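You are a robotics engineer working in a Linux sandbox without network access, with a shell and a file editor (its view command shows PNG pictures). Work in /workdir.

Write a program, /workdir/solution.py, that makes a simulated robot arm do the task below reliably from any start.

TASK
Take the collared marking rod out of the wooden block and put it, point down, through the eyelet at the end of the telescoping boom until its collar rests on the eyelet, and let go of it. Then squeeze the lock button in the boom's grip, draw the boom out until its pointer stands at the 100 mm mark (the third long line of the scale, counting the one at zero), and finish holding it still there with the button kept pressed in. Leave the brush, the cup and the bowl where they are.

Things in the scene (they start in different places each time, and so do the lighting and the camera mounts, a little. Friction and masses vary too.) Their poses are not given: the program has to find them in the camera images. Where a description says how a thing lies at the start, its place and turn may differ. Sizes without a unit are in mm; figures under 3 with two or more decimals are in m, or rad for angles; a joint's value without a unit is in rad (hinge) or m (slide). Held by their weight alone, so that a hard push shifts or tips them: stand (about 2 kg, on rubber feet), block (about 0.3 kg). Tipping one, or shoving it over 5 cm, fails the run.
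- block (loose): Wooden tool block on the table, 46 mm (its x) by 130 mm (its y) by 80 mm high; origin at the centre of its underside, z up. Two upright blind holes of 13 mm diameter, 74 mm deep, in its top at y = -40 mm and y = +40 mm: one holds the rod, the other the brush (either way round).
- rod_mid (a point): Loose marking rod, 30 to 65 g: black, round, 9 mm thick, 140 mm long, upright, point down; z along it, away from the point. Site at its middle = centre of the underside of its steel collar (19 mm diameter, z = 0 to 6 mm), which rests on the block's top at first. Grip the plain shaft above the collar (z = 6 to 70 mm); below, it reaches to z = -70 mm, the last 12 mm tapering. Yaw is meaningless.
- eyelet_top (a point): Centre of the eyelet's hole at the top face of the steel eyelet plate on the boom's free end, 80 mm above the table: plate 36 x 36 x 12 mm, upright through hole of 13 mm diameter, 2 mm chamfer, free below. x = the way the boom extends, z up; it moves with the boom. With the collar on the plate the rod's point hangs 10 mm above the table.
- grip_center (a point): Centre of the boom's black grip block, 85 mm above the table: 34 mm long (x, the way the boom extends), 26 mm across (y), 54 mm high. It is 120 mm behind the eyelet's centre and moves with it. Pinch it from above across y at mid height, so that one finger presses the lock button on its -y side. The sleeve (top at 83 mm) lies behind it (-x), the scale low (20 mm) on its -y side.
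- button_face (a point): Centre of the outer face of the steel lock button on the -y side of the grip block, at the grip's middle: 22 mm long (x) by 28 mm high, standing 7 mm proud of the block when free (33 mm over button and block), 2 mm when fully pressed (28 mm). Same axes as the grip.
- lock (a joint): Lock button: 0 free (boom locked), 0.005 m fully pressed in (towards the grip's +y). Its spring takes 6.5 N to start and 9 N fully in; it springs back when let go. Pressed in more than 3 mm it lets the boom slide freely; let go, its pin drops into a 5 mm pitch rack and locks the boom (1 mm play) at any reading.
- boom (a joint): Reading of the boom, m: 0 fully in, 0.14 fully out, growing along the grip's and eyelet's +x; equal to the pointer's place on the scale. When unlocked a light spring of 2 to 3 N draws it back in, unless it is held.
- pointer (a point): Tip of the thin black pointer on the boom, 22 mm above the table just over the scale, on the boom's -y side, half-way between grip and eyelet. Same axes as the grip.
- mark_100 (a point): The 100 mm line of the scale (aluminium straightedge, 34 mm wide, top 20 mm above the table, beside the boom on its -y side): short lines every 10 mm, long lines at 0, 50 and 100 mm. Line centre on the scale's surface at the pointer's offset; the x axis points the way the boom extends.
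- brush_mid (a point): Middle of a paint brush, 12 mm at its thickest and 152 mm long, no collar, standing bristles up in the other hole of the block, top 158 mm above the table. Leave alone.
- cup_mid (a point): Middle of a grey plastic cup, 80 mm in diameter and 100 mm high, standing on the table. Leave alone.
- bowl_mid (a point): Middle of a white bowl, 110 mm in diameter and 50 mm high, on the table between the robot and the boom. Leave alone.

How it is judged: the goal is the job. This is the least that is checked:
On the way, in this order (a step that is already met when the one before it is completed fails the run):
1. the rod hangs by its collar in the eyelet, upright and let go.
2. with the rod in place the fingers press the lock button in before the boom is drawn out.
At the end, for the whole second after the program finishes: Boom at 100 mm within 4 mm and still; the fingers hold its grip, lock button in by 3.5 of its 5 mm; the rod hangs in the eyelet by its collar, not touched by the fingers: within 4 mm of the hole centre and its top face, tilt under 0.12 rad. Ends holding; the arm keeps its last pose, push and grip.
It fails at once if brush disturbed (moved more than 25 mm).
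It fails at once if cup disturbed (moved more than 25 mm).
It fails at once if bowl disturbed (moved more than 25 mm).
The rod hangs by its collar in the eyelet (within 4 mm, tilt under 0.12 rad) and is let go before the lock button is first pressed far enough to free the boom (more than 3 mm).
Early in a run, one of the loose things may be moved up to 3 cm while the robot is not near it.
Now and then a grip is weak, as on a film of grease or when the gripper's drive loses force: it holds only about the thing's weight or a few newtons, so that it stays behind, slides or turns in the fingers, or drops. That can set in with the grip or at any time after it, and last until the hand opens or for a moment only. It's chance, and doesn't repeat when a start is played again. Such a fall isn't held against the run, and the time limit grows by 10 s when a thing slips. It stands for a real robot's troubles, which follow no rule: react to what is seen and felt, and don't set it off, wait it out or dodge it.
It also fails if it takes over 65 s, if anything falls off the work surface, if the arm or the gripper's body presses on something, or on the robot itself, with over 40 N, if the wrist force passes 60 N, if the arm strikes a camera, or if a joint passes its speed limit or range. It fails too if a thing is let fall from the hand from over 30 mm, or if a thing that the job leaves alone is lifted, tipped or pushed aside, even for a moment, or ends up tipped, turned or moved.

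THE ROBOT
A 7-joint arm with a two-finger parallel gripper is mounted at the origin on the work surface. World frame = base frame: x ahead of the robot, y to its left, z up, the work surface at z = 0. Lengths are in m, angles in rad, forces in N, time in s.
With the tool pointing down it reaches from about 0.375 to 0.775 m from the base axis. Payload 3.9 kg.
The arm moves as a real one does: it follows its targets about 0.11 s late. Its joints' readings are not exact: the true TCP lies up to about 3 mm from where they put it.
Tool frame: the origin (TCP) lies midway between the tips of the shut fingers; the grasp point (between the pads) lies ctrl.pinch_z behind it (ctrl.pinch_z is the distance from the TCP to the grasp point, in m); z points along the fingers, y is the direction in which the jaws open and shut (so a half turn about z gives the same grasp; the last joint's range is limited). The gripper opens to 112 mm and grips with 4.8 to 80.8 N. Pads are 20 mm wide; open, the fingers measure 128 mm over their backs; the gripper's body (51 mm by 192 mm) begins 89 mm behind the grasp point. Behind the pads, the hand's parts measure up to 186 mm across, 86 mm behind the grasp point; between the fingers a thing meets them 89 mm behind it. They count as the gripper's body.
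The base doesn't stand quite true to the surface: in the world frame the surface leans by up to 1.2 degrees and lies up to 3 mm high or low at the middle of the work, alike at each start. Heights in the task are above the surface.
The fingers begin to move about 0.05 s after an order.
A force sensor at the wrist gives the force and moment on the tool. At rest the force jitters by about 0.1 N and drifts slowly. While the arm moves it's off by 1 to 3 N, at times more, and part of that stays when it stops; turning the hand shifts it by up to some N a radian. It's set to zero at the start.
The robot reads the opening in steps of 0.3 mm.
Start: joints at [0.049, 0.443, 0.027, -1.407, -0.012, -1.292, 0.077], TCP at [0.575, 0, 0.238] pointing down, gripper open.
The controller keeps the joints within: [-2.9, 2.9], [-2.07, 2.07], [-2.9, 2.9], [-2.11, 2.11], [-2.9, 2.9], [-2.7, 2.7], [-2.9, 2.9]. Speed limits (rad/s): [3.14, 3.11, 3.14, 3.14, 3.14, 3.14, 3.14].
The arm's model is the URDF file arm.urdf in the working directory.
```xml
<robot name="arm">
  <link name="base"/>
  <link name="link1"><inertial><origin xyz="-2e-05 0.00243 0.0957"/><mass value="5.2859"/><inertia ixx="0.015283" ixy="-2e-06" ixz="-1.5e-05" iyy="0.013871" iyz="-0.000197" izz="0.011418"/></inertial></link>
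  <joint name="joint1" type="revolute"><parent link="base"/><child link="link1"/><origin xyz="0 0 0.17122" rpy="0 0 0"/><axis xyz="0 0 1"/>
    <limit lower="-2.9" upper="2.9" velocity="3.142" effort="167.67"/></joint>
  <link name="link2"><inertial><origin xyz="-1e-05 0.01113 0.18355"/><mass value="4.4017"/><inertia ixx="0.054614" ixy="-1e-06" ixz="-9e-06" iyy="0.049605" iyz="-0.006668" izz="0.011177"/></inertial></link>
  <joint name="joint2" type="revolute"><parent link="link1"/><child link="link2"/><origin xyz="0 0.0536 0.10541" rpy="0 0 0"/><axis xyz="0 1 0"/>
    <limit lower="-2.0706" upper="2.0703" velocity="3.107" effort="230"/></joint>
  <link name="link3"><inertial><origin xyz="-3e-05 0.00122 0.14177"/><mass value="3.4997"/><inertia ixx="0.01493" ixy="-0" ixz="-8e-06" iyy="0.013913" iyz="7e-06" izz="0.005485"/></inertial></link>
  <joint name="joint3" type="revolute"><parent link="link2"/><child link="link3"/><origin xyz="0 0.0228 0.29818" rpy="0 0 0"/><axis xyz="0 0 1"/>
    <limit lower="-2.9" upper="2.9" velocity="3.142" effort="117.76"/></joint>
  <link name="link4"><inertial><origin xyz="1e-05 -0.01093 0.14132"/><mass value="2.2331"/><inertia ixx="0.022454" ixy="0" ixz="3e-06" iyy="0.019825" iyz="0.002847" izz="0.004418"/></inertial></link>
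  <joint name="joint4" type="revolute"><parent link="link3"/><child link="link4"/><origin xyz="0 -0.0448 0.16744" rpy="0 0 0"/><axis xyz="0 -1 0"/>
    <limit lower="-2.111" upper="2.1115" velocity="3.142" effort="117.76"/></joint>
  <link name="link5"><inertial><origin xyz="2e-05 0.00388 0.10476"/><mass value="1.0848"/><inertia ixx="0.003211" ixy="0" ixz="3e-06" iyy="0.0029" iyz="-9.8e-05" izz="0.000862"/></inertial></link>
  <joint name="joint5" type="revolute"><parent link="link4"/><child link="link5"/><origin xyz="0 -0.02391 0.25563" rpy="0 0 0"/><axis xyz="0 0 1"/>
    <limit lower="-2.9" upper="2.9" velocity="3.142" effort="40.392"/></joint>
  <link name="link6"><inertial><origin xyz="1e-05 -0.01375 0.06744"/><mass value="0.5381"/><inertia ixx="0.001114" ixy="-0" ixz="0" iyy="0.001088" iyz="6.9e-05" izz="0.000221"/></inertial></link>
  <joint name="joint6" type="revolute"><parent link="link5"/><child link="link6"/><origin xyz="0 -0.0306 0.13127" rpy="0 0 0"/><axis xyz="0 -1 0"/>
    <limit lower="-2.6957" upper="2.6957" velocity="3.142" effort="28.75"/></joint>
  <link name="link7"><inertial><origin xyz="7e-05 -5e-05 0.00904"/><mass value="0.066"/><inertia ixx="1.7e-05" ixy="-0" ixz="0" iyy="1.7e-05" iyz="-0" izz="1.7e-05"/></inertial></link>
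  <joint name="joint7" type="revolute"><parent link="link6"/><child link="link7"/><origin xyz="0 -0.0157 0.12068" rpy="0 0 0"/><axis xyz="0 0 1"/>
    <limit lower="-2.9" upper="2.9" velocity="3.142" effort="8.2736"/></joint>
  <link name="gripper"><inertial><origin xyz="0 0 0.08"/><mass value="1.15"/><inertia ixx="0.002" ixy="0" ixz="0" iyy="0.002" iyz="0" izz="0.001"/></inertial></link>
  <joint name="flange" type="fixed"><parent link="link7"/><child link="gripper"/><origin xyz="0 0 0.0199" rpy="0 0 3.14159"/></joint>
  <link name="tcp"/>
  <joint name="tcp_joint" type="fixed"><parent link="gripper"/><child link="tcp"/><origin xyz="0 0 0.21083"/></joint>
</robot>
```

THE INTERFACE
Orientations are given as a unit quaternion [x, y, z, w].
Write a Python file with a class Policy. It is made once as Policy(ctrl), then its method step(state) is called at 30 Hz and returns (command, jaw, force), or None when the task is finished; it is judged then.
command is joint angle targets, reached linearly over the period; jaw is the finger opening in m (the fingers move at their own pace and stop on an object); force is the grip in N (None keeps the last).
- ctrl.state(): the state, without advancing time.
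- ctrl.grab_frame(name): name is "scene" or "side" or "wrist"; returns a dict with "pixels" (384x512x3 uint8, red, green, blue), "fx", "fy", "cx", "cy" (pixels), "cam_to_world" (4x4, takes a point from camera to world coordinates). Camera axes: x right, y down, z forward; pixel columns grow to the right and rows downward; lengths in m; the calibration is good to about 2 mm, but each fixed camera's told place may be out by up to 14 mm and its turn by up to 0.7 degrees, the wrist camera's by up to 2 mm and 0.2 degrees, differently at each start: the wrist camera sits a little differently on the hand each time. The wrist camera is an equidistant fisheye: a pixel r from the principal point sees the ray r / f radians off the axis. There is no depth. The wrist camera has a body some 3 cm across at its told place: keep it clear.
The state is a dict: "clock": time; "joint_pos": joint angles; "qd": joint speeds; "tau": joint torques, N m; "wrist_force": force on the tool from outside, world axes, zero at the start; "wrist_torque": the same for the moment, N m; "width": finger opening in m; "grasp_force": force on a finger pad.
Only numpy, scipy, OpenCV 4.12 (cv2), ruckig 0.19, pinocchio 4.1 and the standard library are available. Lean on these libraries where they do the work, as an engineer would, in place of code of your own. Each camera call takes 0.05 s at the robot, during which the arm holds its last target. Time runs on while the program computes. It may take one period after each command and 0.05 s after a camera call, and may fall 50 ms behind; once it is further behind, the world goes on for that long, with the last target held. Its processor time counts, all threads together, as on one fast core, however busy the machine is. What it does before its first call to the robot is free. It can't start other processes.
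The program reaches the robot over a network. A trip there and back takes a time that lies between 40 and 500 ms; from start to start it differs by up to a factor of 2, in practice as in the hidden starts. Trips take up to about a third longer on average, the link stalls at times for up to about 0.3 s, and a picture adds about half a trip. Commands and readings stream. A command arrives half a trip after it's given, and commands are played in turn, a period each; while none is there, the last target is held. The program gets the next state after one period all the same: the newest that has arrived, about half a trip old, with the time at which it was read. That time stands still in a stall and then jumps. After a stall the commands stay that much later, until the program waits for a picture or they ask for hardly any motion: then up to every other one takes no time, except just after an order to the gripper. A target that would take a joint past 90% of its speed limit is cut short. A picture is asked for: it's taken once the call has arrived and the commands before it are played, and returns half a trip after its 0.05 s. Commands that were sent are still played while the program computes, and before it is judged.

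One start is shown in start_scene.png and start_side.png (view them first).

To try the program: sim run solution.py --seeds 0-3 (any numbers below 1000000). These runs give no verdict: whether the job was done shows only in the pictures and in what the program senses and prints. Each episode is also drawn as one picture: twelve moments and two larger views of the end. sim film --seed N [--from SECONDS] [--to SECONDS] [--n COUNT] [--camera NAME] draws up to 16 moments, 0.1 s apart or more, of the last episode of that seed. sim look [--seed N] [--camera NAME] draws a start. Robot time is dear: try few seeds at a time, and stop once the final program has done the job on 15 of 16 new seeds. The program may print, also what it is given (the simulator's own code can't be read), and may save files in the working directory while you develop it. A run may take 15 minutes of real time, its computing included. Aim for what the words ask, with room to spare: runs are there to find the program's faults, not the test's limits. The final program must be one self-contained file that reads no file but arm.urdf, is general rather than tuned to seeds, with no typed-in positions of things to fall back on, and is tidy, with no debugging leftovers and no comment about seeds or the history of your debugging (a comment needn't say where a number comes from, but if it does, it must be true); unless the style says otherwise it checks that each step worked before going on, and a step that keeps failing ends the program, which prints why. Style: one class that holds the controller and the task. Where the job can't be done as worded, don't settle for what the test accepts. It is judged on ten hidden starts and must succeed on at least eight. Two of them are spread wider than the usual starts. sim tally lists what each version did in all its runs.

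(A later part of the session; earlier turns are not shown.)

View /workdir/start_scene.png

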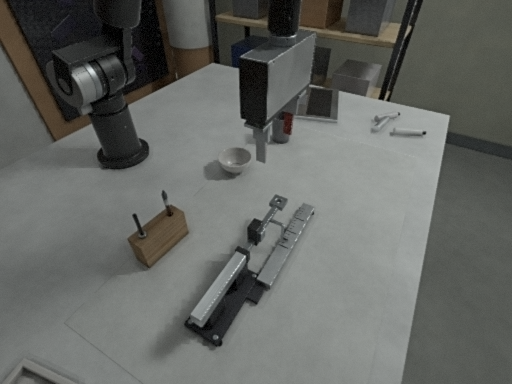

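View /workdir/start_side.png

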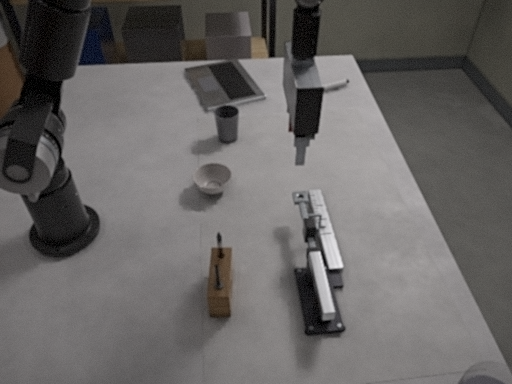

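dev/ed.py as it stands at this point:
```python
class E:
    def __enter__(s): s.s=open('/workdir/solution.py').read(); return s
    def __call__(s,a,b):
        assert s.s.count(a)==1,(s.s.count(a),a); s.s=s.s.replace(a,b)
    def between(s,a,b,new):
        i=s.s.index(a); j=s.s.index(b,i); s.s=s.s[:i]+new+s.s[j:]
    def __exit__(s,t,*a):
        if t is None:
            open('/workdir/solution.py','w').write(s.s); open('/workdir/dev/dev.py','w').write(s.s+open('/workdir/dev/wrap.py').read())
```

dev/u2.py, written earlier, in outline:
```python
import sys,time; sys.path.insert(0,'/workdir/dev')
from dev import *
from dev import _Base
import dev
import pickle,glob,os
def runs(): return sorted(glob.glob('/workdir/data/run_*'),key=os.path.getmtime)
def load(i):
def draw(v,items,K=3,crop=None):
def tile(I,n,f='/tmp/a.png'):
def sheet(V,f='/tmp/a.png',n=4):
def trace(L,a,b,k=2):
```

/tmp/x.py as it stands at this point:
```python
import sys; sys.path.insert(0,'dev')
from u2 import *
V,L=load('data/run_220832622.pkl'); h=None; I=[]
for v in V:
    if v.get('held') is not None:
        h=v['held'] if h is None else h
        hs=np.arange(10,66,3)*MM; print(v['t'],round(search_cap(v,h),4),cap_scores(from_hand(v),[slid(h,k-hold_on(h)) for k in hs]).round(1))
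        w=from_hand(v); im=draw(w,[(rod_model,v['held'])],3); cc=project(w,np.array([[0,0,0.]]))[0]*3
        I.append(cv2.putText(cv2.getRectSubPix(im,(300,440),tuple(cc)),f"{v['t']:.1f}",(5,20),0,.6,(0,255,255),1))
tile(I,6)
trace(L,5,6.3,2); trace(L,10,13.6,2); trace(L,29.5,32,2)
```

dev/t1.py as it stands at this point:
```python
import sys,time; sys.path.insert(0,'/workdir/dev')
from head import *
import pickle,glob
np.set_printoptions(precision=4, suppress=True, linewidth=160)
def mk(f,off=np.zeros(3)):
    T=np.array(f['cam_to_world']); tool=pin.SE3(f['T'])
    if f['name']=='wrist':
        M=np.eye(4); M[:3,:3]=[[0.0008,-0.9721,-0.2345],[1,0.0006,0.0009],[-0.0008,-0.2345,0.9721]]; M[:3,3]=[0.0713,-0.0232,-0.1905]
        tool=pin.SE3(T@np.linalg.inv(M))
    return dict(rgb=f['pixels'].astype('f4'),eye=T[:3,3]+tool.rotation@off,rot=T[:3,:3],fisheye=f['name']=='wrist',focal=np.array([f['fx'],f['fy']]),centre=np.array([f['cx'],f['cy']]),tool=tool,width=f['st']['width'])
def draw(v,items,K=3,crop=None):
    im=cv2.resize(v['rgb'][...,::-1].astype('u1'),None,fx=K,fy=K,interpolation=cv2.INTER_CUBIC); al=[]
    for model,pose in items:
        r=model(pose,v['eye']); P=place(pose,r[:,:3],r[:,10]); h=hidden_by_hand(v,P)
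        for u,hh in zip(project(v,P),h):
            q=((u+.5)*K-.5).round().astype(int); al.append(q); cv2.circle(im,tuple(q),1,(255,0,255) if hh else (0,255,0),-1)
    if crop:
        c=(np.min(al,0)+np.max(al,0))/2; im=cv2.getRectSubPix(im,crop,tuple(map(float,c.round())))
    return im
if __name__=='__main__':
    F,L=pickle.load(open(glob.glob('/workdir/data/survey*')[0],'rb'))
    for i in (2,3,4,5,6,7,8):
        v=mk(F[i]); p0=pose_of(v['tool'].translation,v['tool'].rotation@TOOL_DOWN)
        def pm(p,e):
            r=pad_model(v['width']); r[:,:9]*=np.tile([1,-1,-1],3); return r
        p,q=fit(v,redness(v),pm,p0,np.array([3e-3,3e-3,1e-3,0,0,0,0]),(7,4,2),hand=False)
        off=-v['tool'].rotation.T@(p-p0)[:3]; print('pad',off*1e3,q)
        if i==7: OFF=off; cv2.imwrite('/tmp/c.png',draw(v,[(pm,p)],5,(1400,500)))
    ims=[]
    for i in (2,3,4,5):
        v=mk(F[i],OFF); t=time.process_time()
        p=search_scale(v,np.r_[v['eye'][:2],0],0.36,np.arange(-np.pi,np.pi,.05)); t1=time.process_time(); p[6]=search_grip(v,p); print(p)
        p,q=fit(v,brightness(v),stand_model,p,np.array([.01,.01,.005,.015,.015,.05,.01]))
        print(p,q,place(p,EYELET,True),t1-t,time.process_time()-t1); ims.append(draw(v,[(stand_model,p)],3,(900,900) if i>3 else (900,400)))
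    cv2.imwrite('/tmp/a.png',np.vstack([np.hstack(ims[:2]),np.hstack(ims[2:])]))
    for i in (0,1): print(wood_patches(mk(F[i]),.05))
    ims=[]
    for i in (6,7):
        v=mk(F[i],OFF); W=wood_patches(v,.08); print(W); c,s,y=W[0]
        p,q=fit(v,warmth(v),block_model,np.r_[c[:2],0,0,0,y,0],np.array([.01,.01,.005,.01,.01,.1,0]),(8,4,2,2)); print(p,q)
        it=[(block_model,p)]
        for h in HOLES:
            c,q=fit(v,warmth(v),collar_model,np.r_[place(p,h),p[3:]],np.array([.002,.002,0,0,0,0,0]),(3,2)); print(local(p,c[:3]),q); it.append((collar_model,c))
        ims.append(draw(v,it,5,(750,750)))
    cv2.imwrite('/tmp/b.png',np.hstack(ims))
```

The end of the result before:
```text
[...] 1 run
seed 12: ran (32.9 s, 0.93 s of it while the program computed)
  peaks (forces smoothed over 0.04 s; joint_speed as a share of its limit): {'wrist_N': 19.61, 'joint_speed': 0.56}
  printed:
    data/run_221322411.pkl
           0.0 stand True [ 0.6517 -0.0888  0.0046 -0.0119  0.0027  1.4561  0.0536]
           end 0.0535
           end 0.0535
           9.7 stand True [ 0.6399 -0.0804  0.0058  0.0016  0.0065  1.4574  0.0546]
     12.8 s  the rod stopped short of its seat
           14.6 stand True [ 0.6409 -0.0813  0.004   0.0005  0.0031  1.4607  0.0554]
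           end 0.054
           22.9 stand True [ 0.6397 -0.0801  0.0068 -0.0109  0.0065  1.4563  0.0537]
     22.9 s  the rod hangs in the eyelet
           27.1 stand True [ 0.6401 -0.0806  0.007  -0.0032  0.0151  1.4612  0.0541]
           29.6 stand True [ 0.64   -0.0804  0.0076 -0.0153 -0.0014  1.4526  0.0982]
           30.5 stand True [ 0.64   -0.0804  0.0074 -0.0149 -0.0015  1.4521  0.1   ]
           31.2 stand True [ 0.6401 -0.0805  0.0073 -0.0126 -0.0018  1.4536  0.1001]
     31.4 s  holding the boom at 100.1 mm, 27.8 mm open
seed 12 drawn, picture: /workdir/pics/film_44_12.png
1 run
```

```bash
cd /workdir/dev; (cat dev.py; cat <<'EOF'

_Logged = Policy
class Policy(_Logged):
    def insert(s, rot):
        s.jaw=.0095; yield; yield; yield; s.jaw=0.0
        yield from s.wait(.6); rod_end(s.picture())
        yield from super().insert(rot)
EOF
) > f_late.py; cd ..; sim run dev/f_late.py --seeds 13| grep -v model; awk 'length>120' solution.py; grep -n "ROD_PIVOT\|see_slide\|self.cap\|hold_on" solution.py
```

```text
seed 13: ran (39.28 s, 0.87 s of it while the program computed)
  peaks (forces smoothed over 0.04 s; joint_speed as a share of its limit): {'wrist_N': 42.18, 'joint_speed': 0.52}
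  printed:
    data/run_221416255.pkl
           0.0 stand True [0.6337 0.0729 0.0023 0.01   0.0011 1.5044 0.0598]
           end 0.054
           end 0.054
      6.2 s  the grip on the rod is weak (it slid 0 mm); setting it back
           10.1 stand True [ 0.6301  0.0442  0.0051 -0.0124 -0.0024  1.5052  0.0585]
           11.3 stand True [ 0.6301  0.0446  0.0043 -0.0097 -0.0033  1.5048  0.0585]
           end 0.052000000000000005
           end 0.052000000000000005
           20.2 stand True [ 0.6305  0.0442  0.0048 -0.0044 -0.0051  1.5037  0.0596]
           end 0.0245
           29.7 stand True [ 0.6298  0.0446  0.0057 -0.0091 -0.0021  1.5042  0.0589]
     29.7 s  the rod hangs in the eyelet
           34.0 stand True [0.63   0.0442 0.0059 0.0017 0.006  1.5086 0.0583]
           37.1 stand True [0.6295 0.0442 0.007  0.0002 0.008  1.5129 0.0995]
           37.8 stand True [0.6295 0.0442 0.0068 0.0008 0.0068 1.5124 0.0995]
     37.9 s  holding the boom at 99.5 mm, 27.8 mm open
seed 13 drawn, picture: /workdir/pics/film_45_13.png
1 run
```

```bash
cd /workdir/dev; python - <<'EOF'
from ed import E
with E() as e: e("(8 * MM, 0.028)","(8 * MM, 0.02)")
EOF
cd ..; cat > /tmp/x.py <<'EOF'
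import sys; sys.path.insert(0,'dev')
from u2 import *
for f,a,b in (('data/run_221416255.pkl',4.3,7),('data/run_221250623.pkl',15.2,18)):
    V,L=load(f); print(L[(L[:,0]>a)&(L[:,0]<b)][::3,12].round(0))
EOF
python /tmp/x.py; sim run solution.py --seeds 400-407
```

```text
[ 0.  0.  0.  0.  0.  0.  0. 26. 25. 12. 11. 11. 11. 11. 11. 11. 11. 11. 11. 11. 11. 11. 11. 11. 11.]
[ 0.  0.  0.  0.  0.  0.  0. 26. 25. 10. 10. 10. 10. 10. 10. 10. 10. 10. 10. 10. 10. 10. 10. 10. 10. 10.]
seed 400: ran (31.86 s, 1.14 s of it while the program computed)
  peaks (forces smoothed over 0.04 s; joint_speed as a share of its limit): {'wrist_N': 20.57, 'joint_speed': 0.55}
  printed:
     17.8 s  the rod hangs in the eyelet
     30.5 s  holding the boom at 99.9 mm, 27.8 mm open
seed 401: ran (29.24 s, 1.18 s of it while the program computed)
  peaks (forces smoothed over 0.04 s; joint_speed as a share of its limit): {'wrist_N': 21.93, 'joint_speed': 0.52}
  printed:
     17.9 s  the rod hangs in the eyelet
     27.9 s  holding the boom at 99.9 mm, 27.8 mm open
seed 402: ran (29.66 s, 1.07 s of it while the program computed)
  peaks (forces smoothed over 0.04 s; joint_speed as a share of its limit): {'wrist_N': 22.99, 'joint_speed': 0.63}
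  printed:
     18.1 s  the rod hangs in the eyelet
     28.3 s  holding the boom at 99.8 mm, 27.8 mm open
seed 403: ran (29.94 s, 1.14 s of it while the program computed)
  peaks (forces smoothed over 0.04 s; joint_speed as a share of its limit): {'wrist_N': 19.42, 'joint_speed': 0.56}
  printed:
     18.6 s  the rod hangs in the eyelet
     28.6 s  holding the boom at 100.1 mm, 27.8 mm open
seed 404: ran (29.23 s, 0.82 s of it while the program computed)
  peaks (forces smoothed over 0.04 s; joint_speed as a share of its limit): {'wrist_N': 22.37, 'joint_speed': 0.57}
  printed:
     20.4 s  the rod hangs in the eyelet
     27.9 s  holding the boom at 99.4 mm, 27.8 mm open
seed 405: ran (28.86 s, 0.8 s of it while the program computed)
  peaks (forces smoothed over 0.04 s; joint_speed as a share of its limit): {'wrist_N': 19.82, 'joint_speed': 0.51}
  printed:
     17.5 s  the rod hangs in the eyelet
     27.5 s  holding the boom at 99.8 mm, 27.8 mm open
seed 406: ran (30.34 s, 0.88 s of it while the program computed)
  peaks (forces smoothed over 0.04 s; joint_speed as a share of its limit): {'wrist_N': 19.1, 'joint_speed': 0.59}
  printed:
     18.5 s  the rod hangs in the eyelet
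     29.0 s  holding the boom at 99.6 mm, 27.8 mm open
seed 407: ran (37.12 s, 0.72 s of it while the program computed)
  peaks (forces smoothed over 0.04 s; joint_speed as a share of its limit): {'wrist_N': 20.29, 'joint_speed': 0.54}
  printed:
     14.9 s  the rod stopped short of its seat
     25.9 s  the rod hangs in the eyelet
     35.8 s  holding the boom at 99.7 mm, 27.8 mm open
seed 400 drawn, picture: /workdir/pics/film_53_400.png
seed 401 drawn, picture: /workdir/pics/film_53_401.png
seed 402 drawn, picture: /workdir/pics/film_53_402.png
seed 403 drawn, picture: /workdir/pics/film_53_403.png
seed 404 drawn, picture: /workdir/pics/film_53_404.png
seed 405 drawn, picture: /workdir/pics/film_53_405.png
seed 406 drawn, picture: /workdir/pics/film_53_406.png
seed 407 drawn, picture: /workdir/pics/film_53_407.png
8 run
```

```bash
cd /workdir; sim film --seed 407 --from 9 --to 17 --n 12 --camera wrist; sim run solution.py --seeds 408-415; sim tally | tail -1
```

```text
picture: /workdir/pics/part_2_407.png
seed 408: ran (31.51 s, 1.06 s of it while the program computed)
  peaks (forces smoothed over 0.04 s; joint_speed as a share of its limit): {'wrist_N': 18.27, 'joint_speed': 0.6}
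  printed:
     18.6 s  the rod hangs in the eyelet
     30.1 s  holding the boom at 99.4 mm, 27.8 mm open
seed 409: ran (30.03 s, 0.79 s of it while the program computed)
  peaks (forces smoothed over 0.04 s; joint_speed as a share of its limit): {'wrist_N': 23.21, 'joint_speed': 0.62}
  printed:
     18.4 s  the rod hangs in the eyelet
     28.7 s  holding the boom at 100.1 mm, 27.8 mm open
seed 410: ran (30.42 s, 0.77 s of it while the program computed)
  peaks (forces smoothed over 0.04 s; joint_speed as a share of its limit): {'wrist_N': 18.66, 'joint_speed': 0.55}
  printed:
     18.1 s  the rod hangs in the eyelet
     29.1 s  holding the boom at 100.1 mm, 27.8 mm open
seed 411: ran (31.08 s, 0.78 s of it while the program computed)
  peaks (forces smoothed over 0.04 s; joint_speed as a share of its limit): {'wrist_N': 19.36, 'joint_speed': 0.54}
  printed:
     19.3 s  the rod hangs in the eyelet
     29.7 s  holding the boom at 99.5 mm, 27.8 mm open
seed 412: ran (29.0 s, 1.11 s of it while the program computed)
  peaks (forces smoothed over 0.04 s; joint_speed as a share of its limit): {'wrist_N': 17.59, 'joint_speed': 0.52}
  printed:
     17.8 s  the rod hangs in the eyelet
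     27.6 s  holding the boom at 100.1 mm, 27.8 mm open
seed 413: ran (29.37 s, 0.68 s of it while the program computed)
  peaks (forces smoothed over 0.04 s; joint_speed as a share of its limit): {'wrist_N': 20.29, 'joint_speed': 0.56}
  printed:
     17.7 s  the rod hangs in the eyelet
     28.0 s  holding the boom at 99.8 mm, 27.8 mm open
seed 414: ran (31.57 s, 0.7 s of it while the program computed)
  peaks (forces smoothed over 0.04 s; joint_speed as a share of its limit): {'wrist_N': 24.75, 'joint_speed': 0.49}
  printed:
     20.1 s  the rod hangs in the eyelet
     30.2 s  holding the boom at 99.9 mm, 27.8 mm open
seed 415: ran (27.4 s, 0.81 s of it while the program computed)
  peaks (forces smoothed over 0.04 s; joint_speed as a share of its limit): {'wrist_N': 18.89, 'joint_speed': 0.55}
  printed:
     18.3 s  the rod hangs in the eyelet
     26.0 s  holding the boom at 98.8 mm, 27.8 mm open
seed 408 drawn, picture: /workdir/pics/film_61_408.png
seed 409 drawn, picture: /workdir/pics/film_61_409.png
seed 410 drawn, picture: /workdir/pics/film_61_410.png
seed 411 drawn, picture: /workdir/pics/film_61_411.png
seed 412 drawn, picture: /workdir/pics/film_61_412.png
seed 413 drawn, picture: /workdir/pics/film_61_413.png
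seed 414 drawn, picture: /workdir/pics/film_61_414.png
seed 415 drawn, picture: /workdir/pics/film_61_415.png
8 run
version 21, solution.py as it stands: 16 runs, on seeds 400-415; peak wrist force 25 N, highest fall 0 mm, largest shift of a thing to be left alone 3 mm
```

```bash
cd /workdir; python - <<'EOF'
import cv2,glob,numpy as np
A=[];B=[]
for s in range(400,416):
    im=cv2.imread(sorted(glob.glob(f'pics/film_*_{s}.png'))[-1])
    w=cv2.resize(im[675+30:675+300,245:425],None,fx=2.2,fy=2.2,interpolation=cv2.INTER_CUBIC)
    A.append(cv2.putText(w,str(s),(5,22),0,.7,(0,255,255),2))
    B.append(cv2.putText(cv2.resize(im[675:,600:],None,fx=.75,fy=.75),str(s),(5,42),0,.7,(0,255,255),2))
for n,I in (('a',A[:8]),('b',A[8:])): cv2.imwrite(f'/tmp/{n}.png',np.vstack([np.hstack(I[i:i+4]) for i in (0,4)]))
cv2.imwrite('/tmp/c.png',np.vstack([np.hstack(B[i:i+4]) for i in range(0,16,4)]))
EOF
```

View /tmp/a.png

View /tmp/b.png

View /tmp/c.png

View /workdir/pics/part_2_407.png

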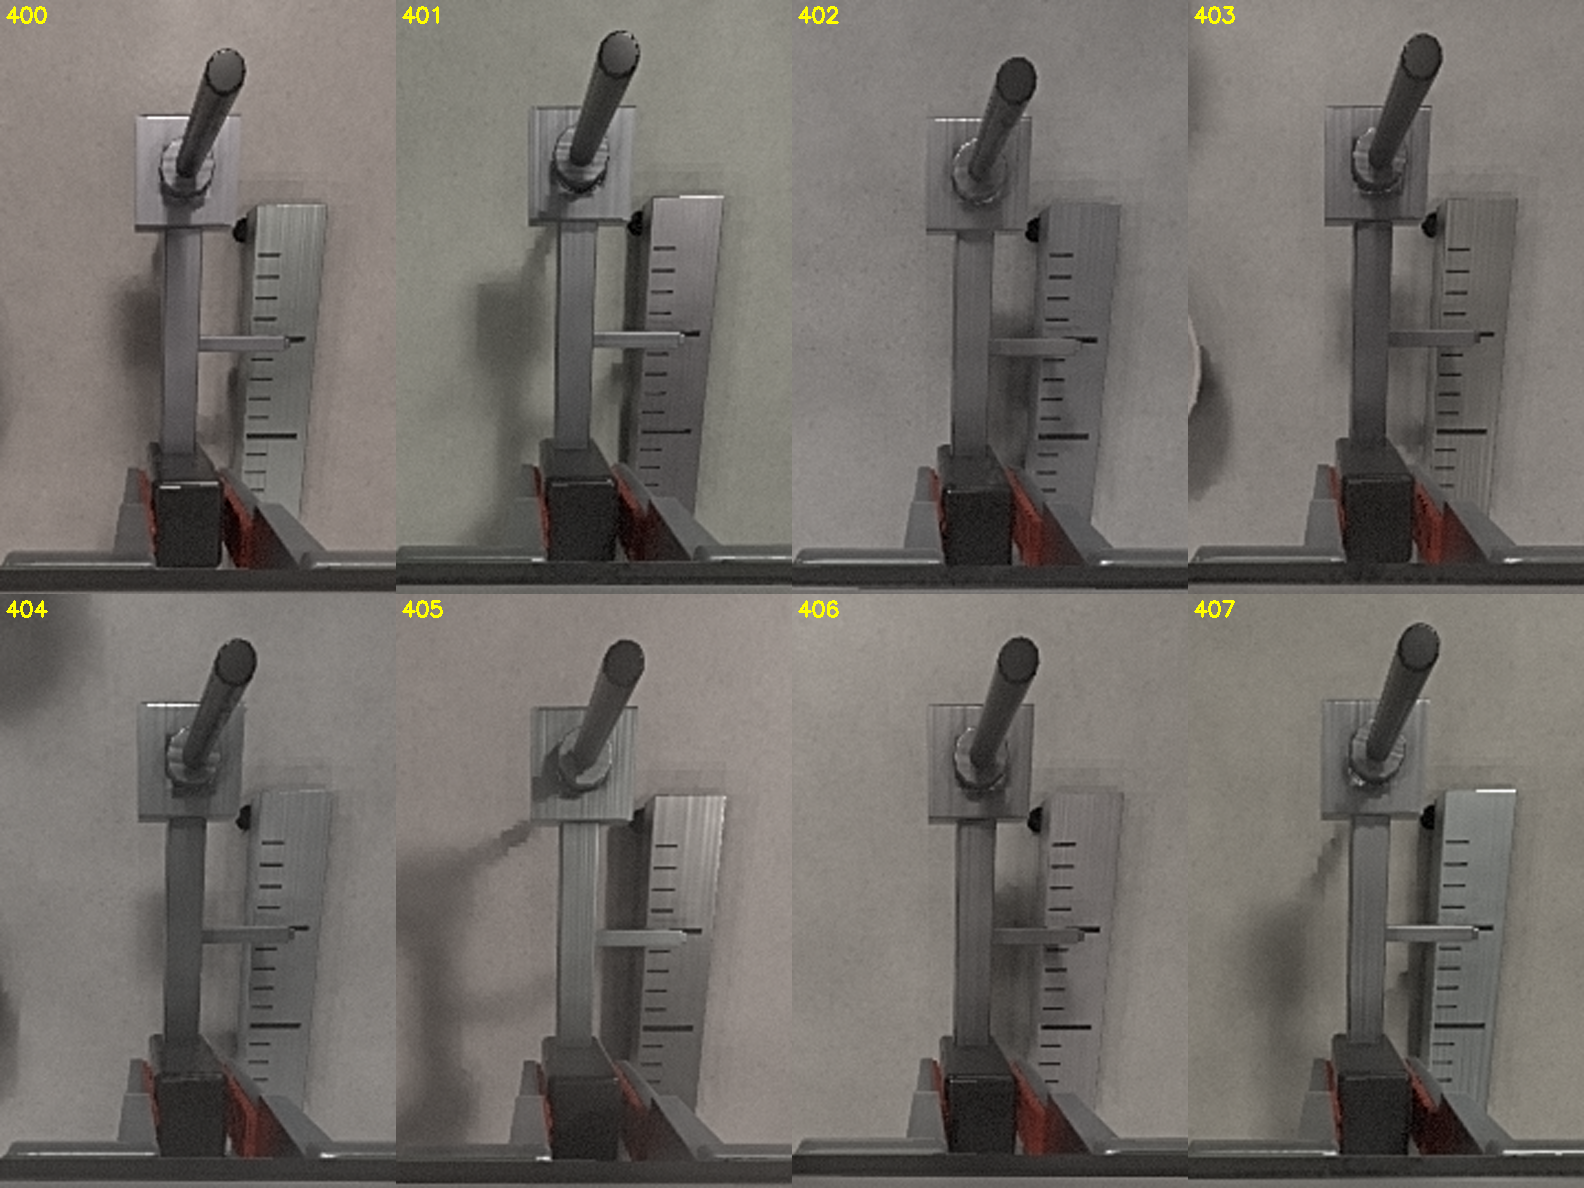

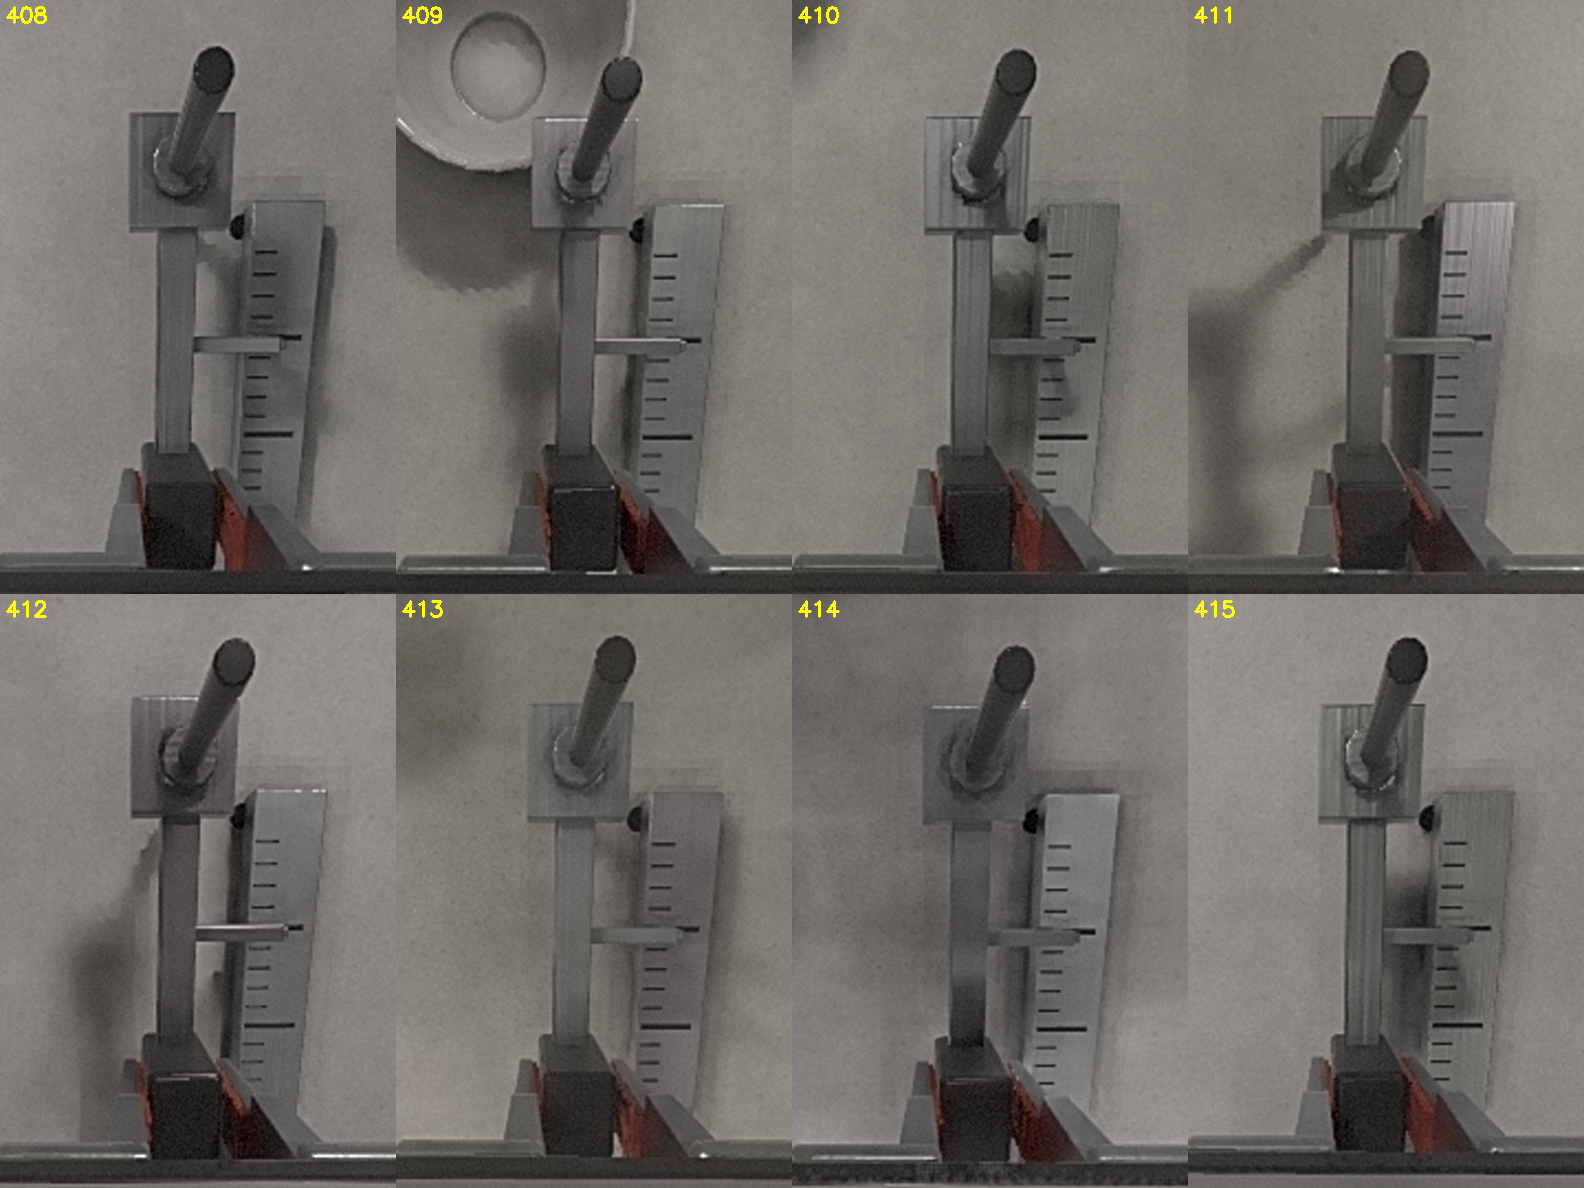

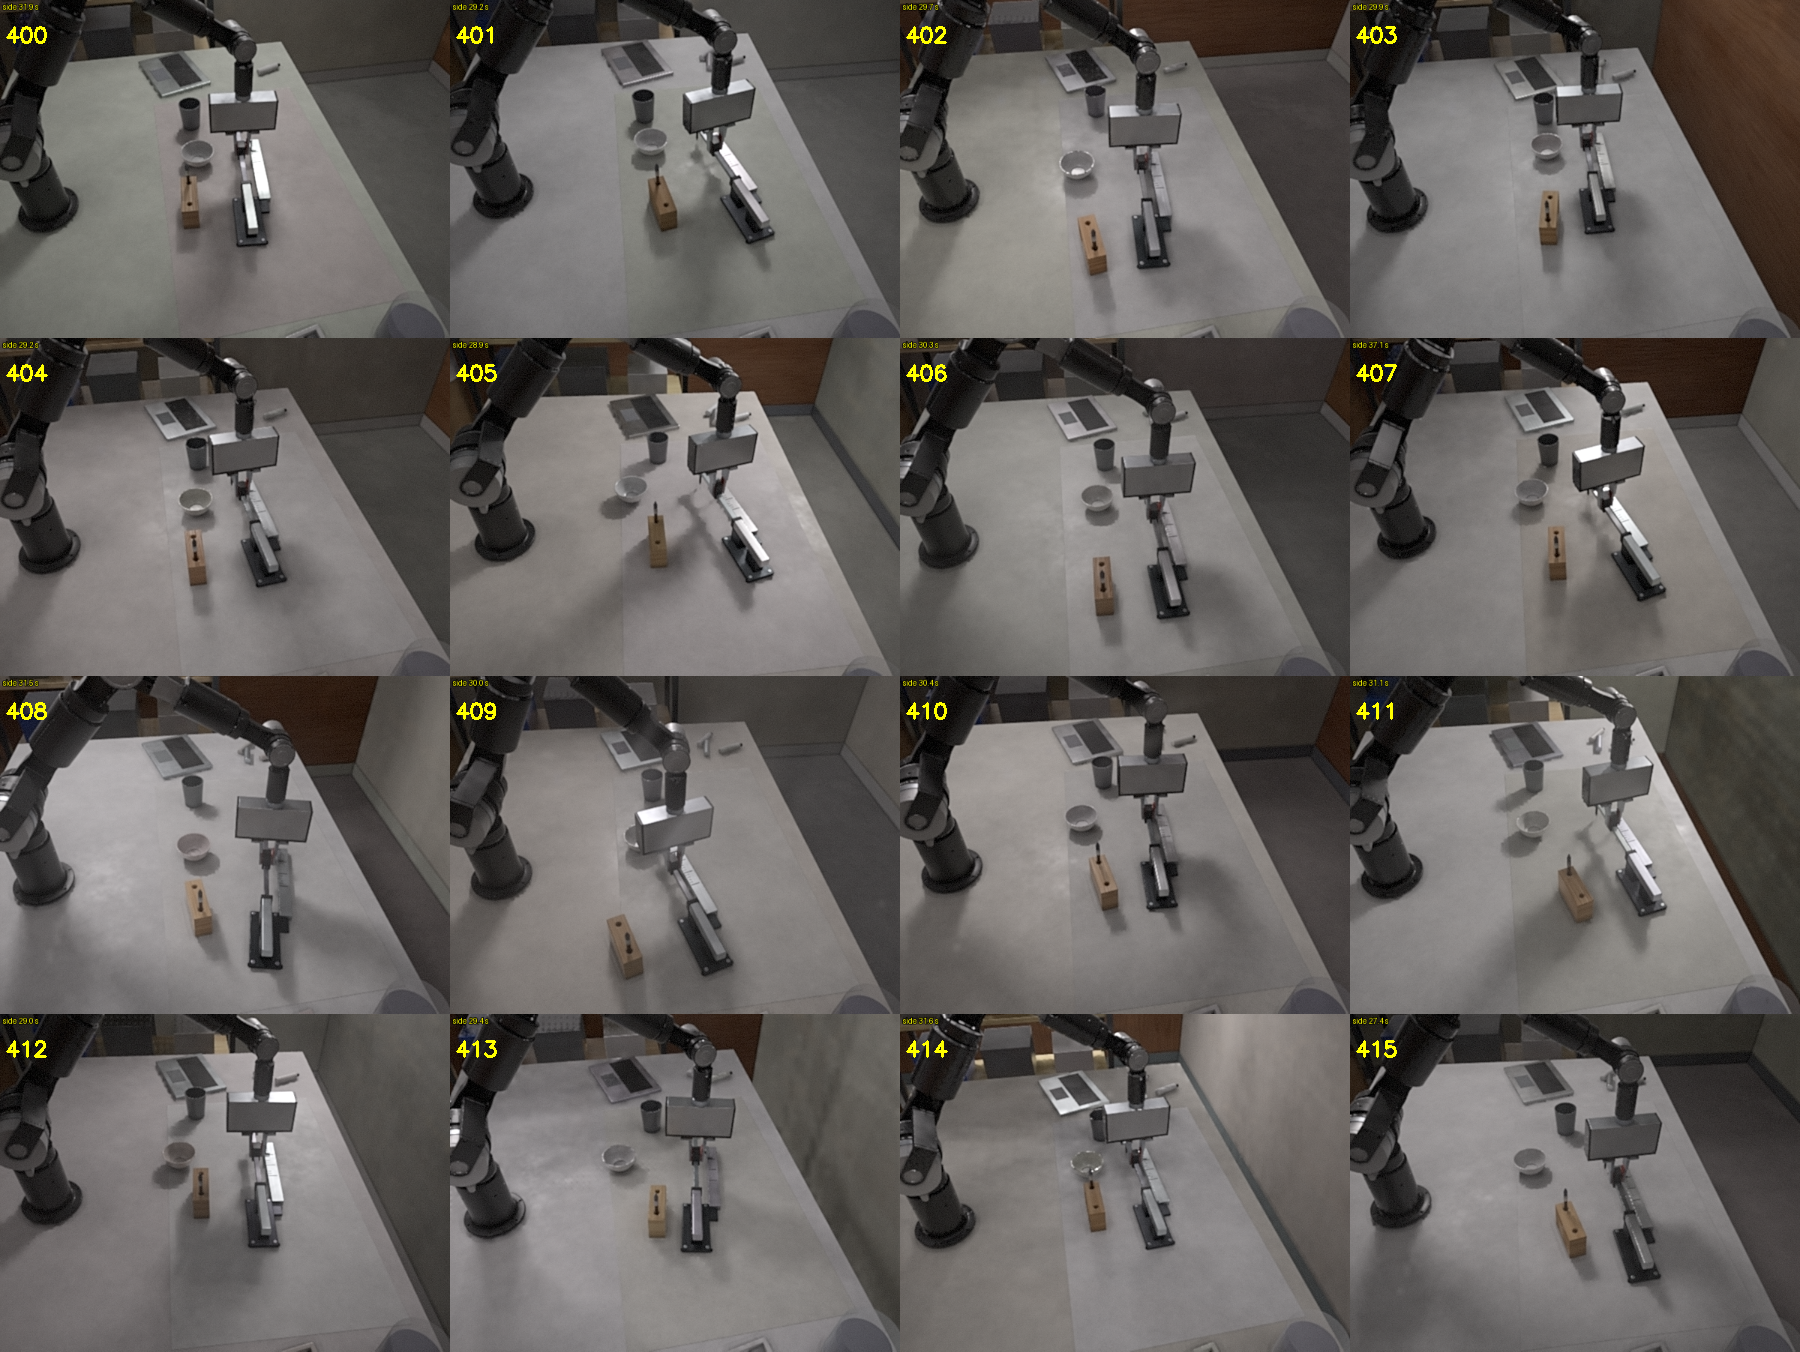

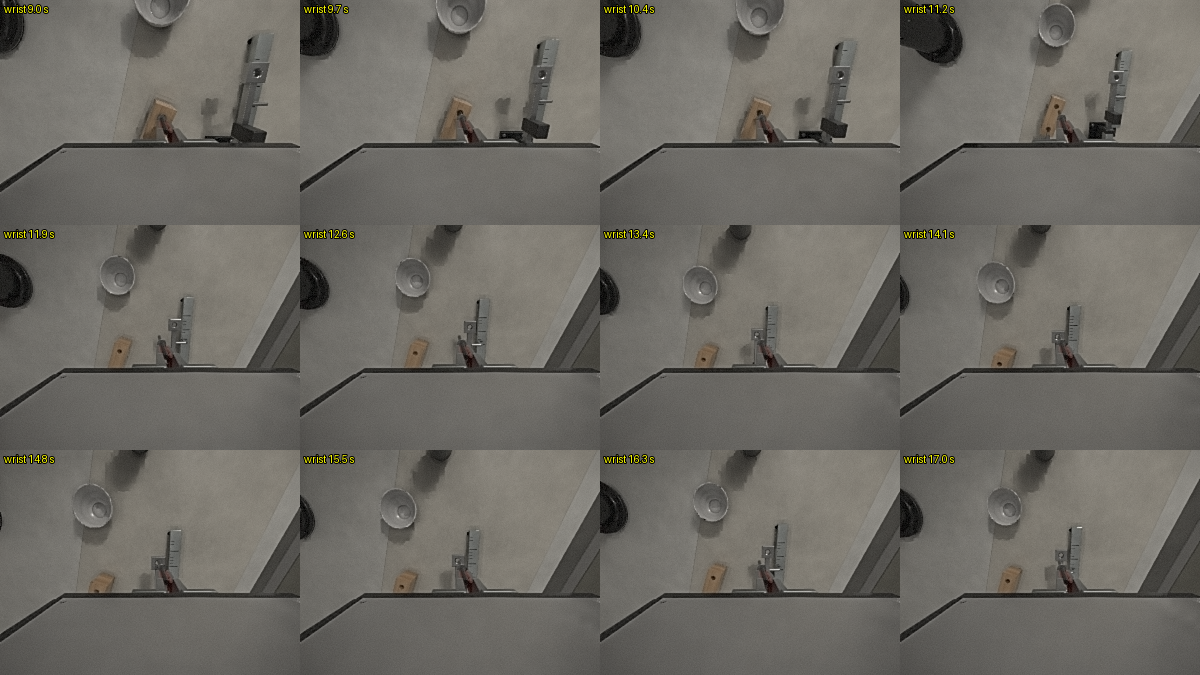

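```bash
cd /workdir; sim tally | tail -14 | cut -c1-170; python - <<'EOF'
import subprocess,cv2,numpy as np
def fr(s,t,c):
    o=subprocess.run(f'sim film --seed {s} --from {t} --to {t} --n 1 --camera {c}',shell=True,capture_output=True,text=True).stdout
    return cv2.imread(o.split('picture: ')[1].strip())
I=[]
for s in (409,400,414):
    a,b=fr(s,0,'scene'),fr(s,28.5,'scene'); print(a.shape)
    I.append(np.hstack([a,b,np.clip(128+2*(b.astype(int)-a),0,255).astype('u1')]))
im=np.vstack(I); cv2.imwrite('/tmp/a.png',cv2.resize(im,None,fx=1800/im.shape[1],fy=1800/im.shape[1]))
EOF
```

View /tmp/a.png

```text
versions 1-9: 24 runs
version 10, dev/f_boom_until.py: 1 runs, on seeds 11; peak wrist force 24 N, highest fall 0 mm, largest shift of a thing to be left alone 0 mm
version 11, dev/f_miss.py: 1 runs, on seeds 12; peak wrist force 25 N, highest fall 0 mm, largest shift of a thing to be left alone 1 mm
version 12, solution.py: 10 runs, on seeds 200-209; peak wrist force 22 N, highest fall 0 mm, largest shift of a thing to be left alone 3 mm
version 13, dev/dev.py: 1 runs, on seeds 206; peak wrist force 1 N, highest fall 0 mm, largest shift of a thing to be left alone 0 mm
version 14, dev/dev.py: 1 runs, on seeds 206; peak wrist force 18 N, highest fall 0 mm, largest shift of a thing to be left alone 2 mm
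version 15, dev/f_slide.py: 1 runs, on seeds 13; peak wrist force 55 N, highest fall 0 mm, largest shift of a thing to be left alone 2 mm
version 16, dev/devdrop.py: 2 runs, on seeds 7-8; peak wrist force 23 N, highest fall 101 mm, largest shift of a thing to be left alone 2 mm
version 17, dev/f_slide.py: 1 runs, on seeds 13; peak wrist force 21 N, highest fall 1 mm, largest shift of a thing to be left alone 0 mm
version 18, dev/f_late.py: 1 runs, on seeds 13; peak wrist force 29 N, highest fall 53 mm, largest shift of a thing to be left alone 4 mm
version 19, dev/f_miss.py: 1 runs, on seeds 12; peak wrist force 20 N, highest fall 0 mm, largest shift of a thing to be left alone 1 mm
version 20, dev/f_late.py: 1 runs, on seeds 13; peak wrist force 42 N, highest fall 7 mm, largest shift of a thing to be left alone 0 mm
version 21, solution.py as it stands: 16 runs, on seeds 400-415; peak wrist force 25 N, highest fall 0 mm, largest shift of a thing to be left alone 3 mm
(450, 1200, 3)
(450, 1200, 3)
(450, 1200, 3)
```

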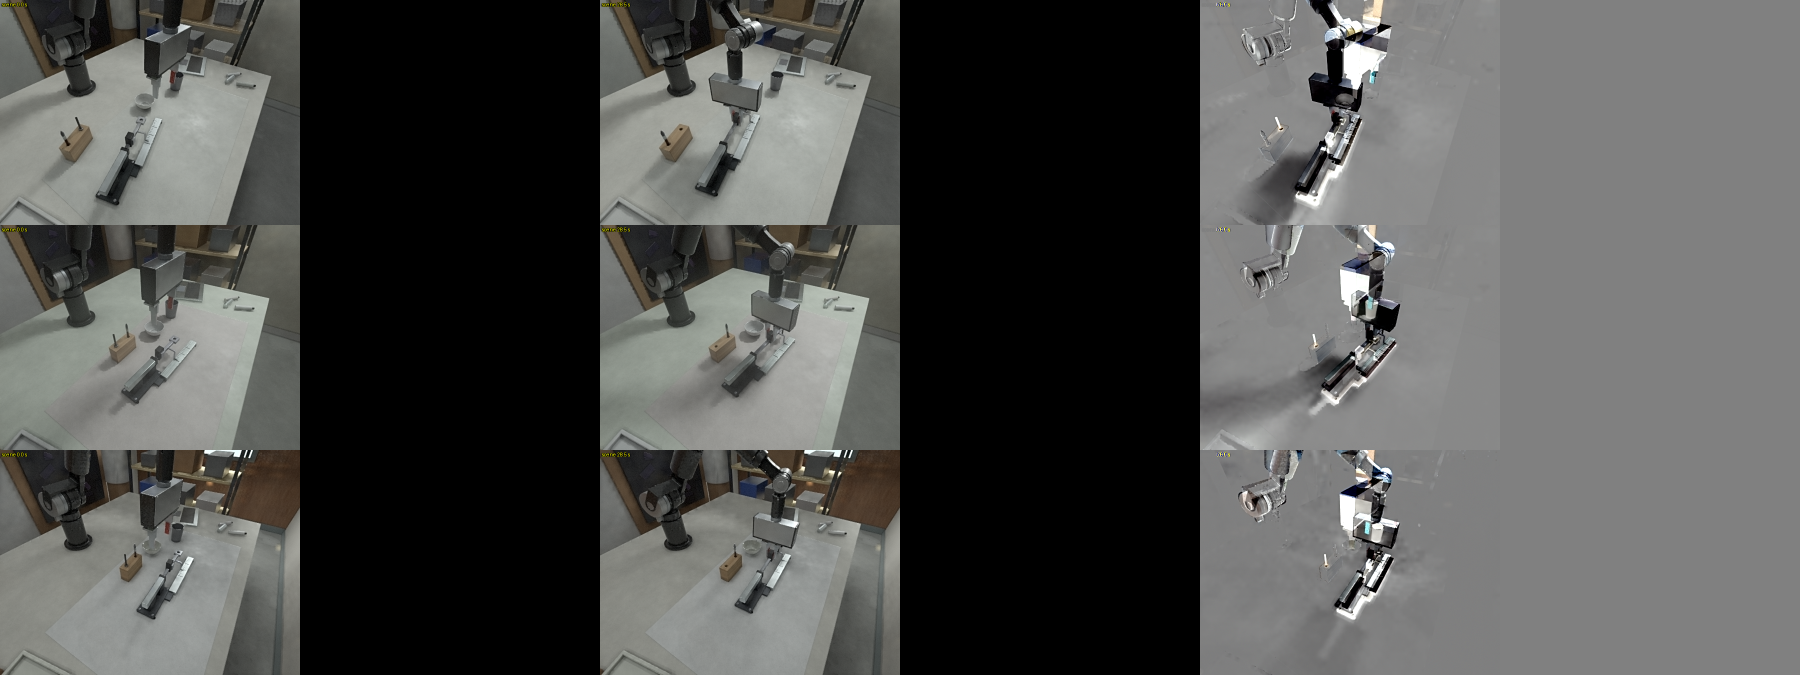

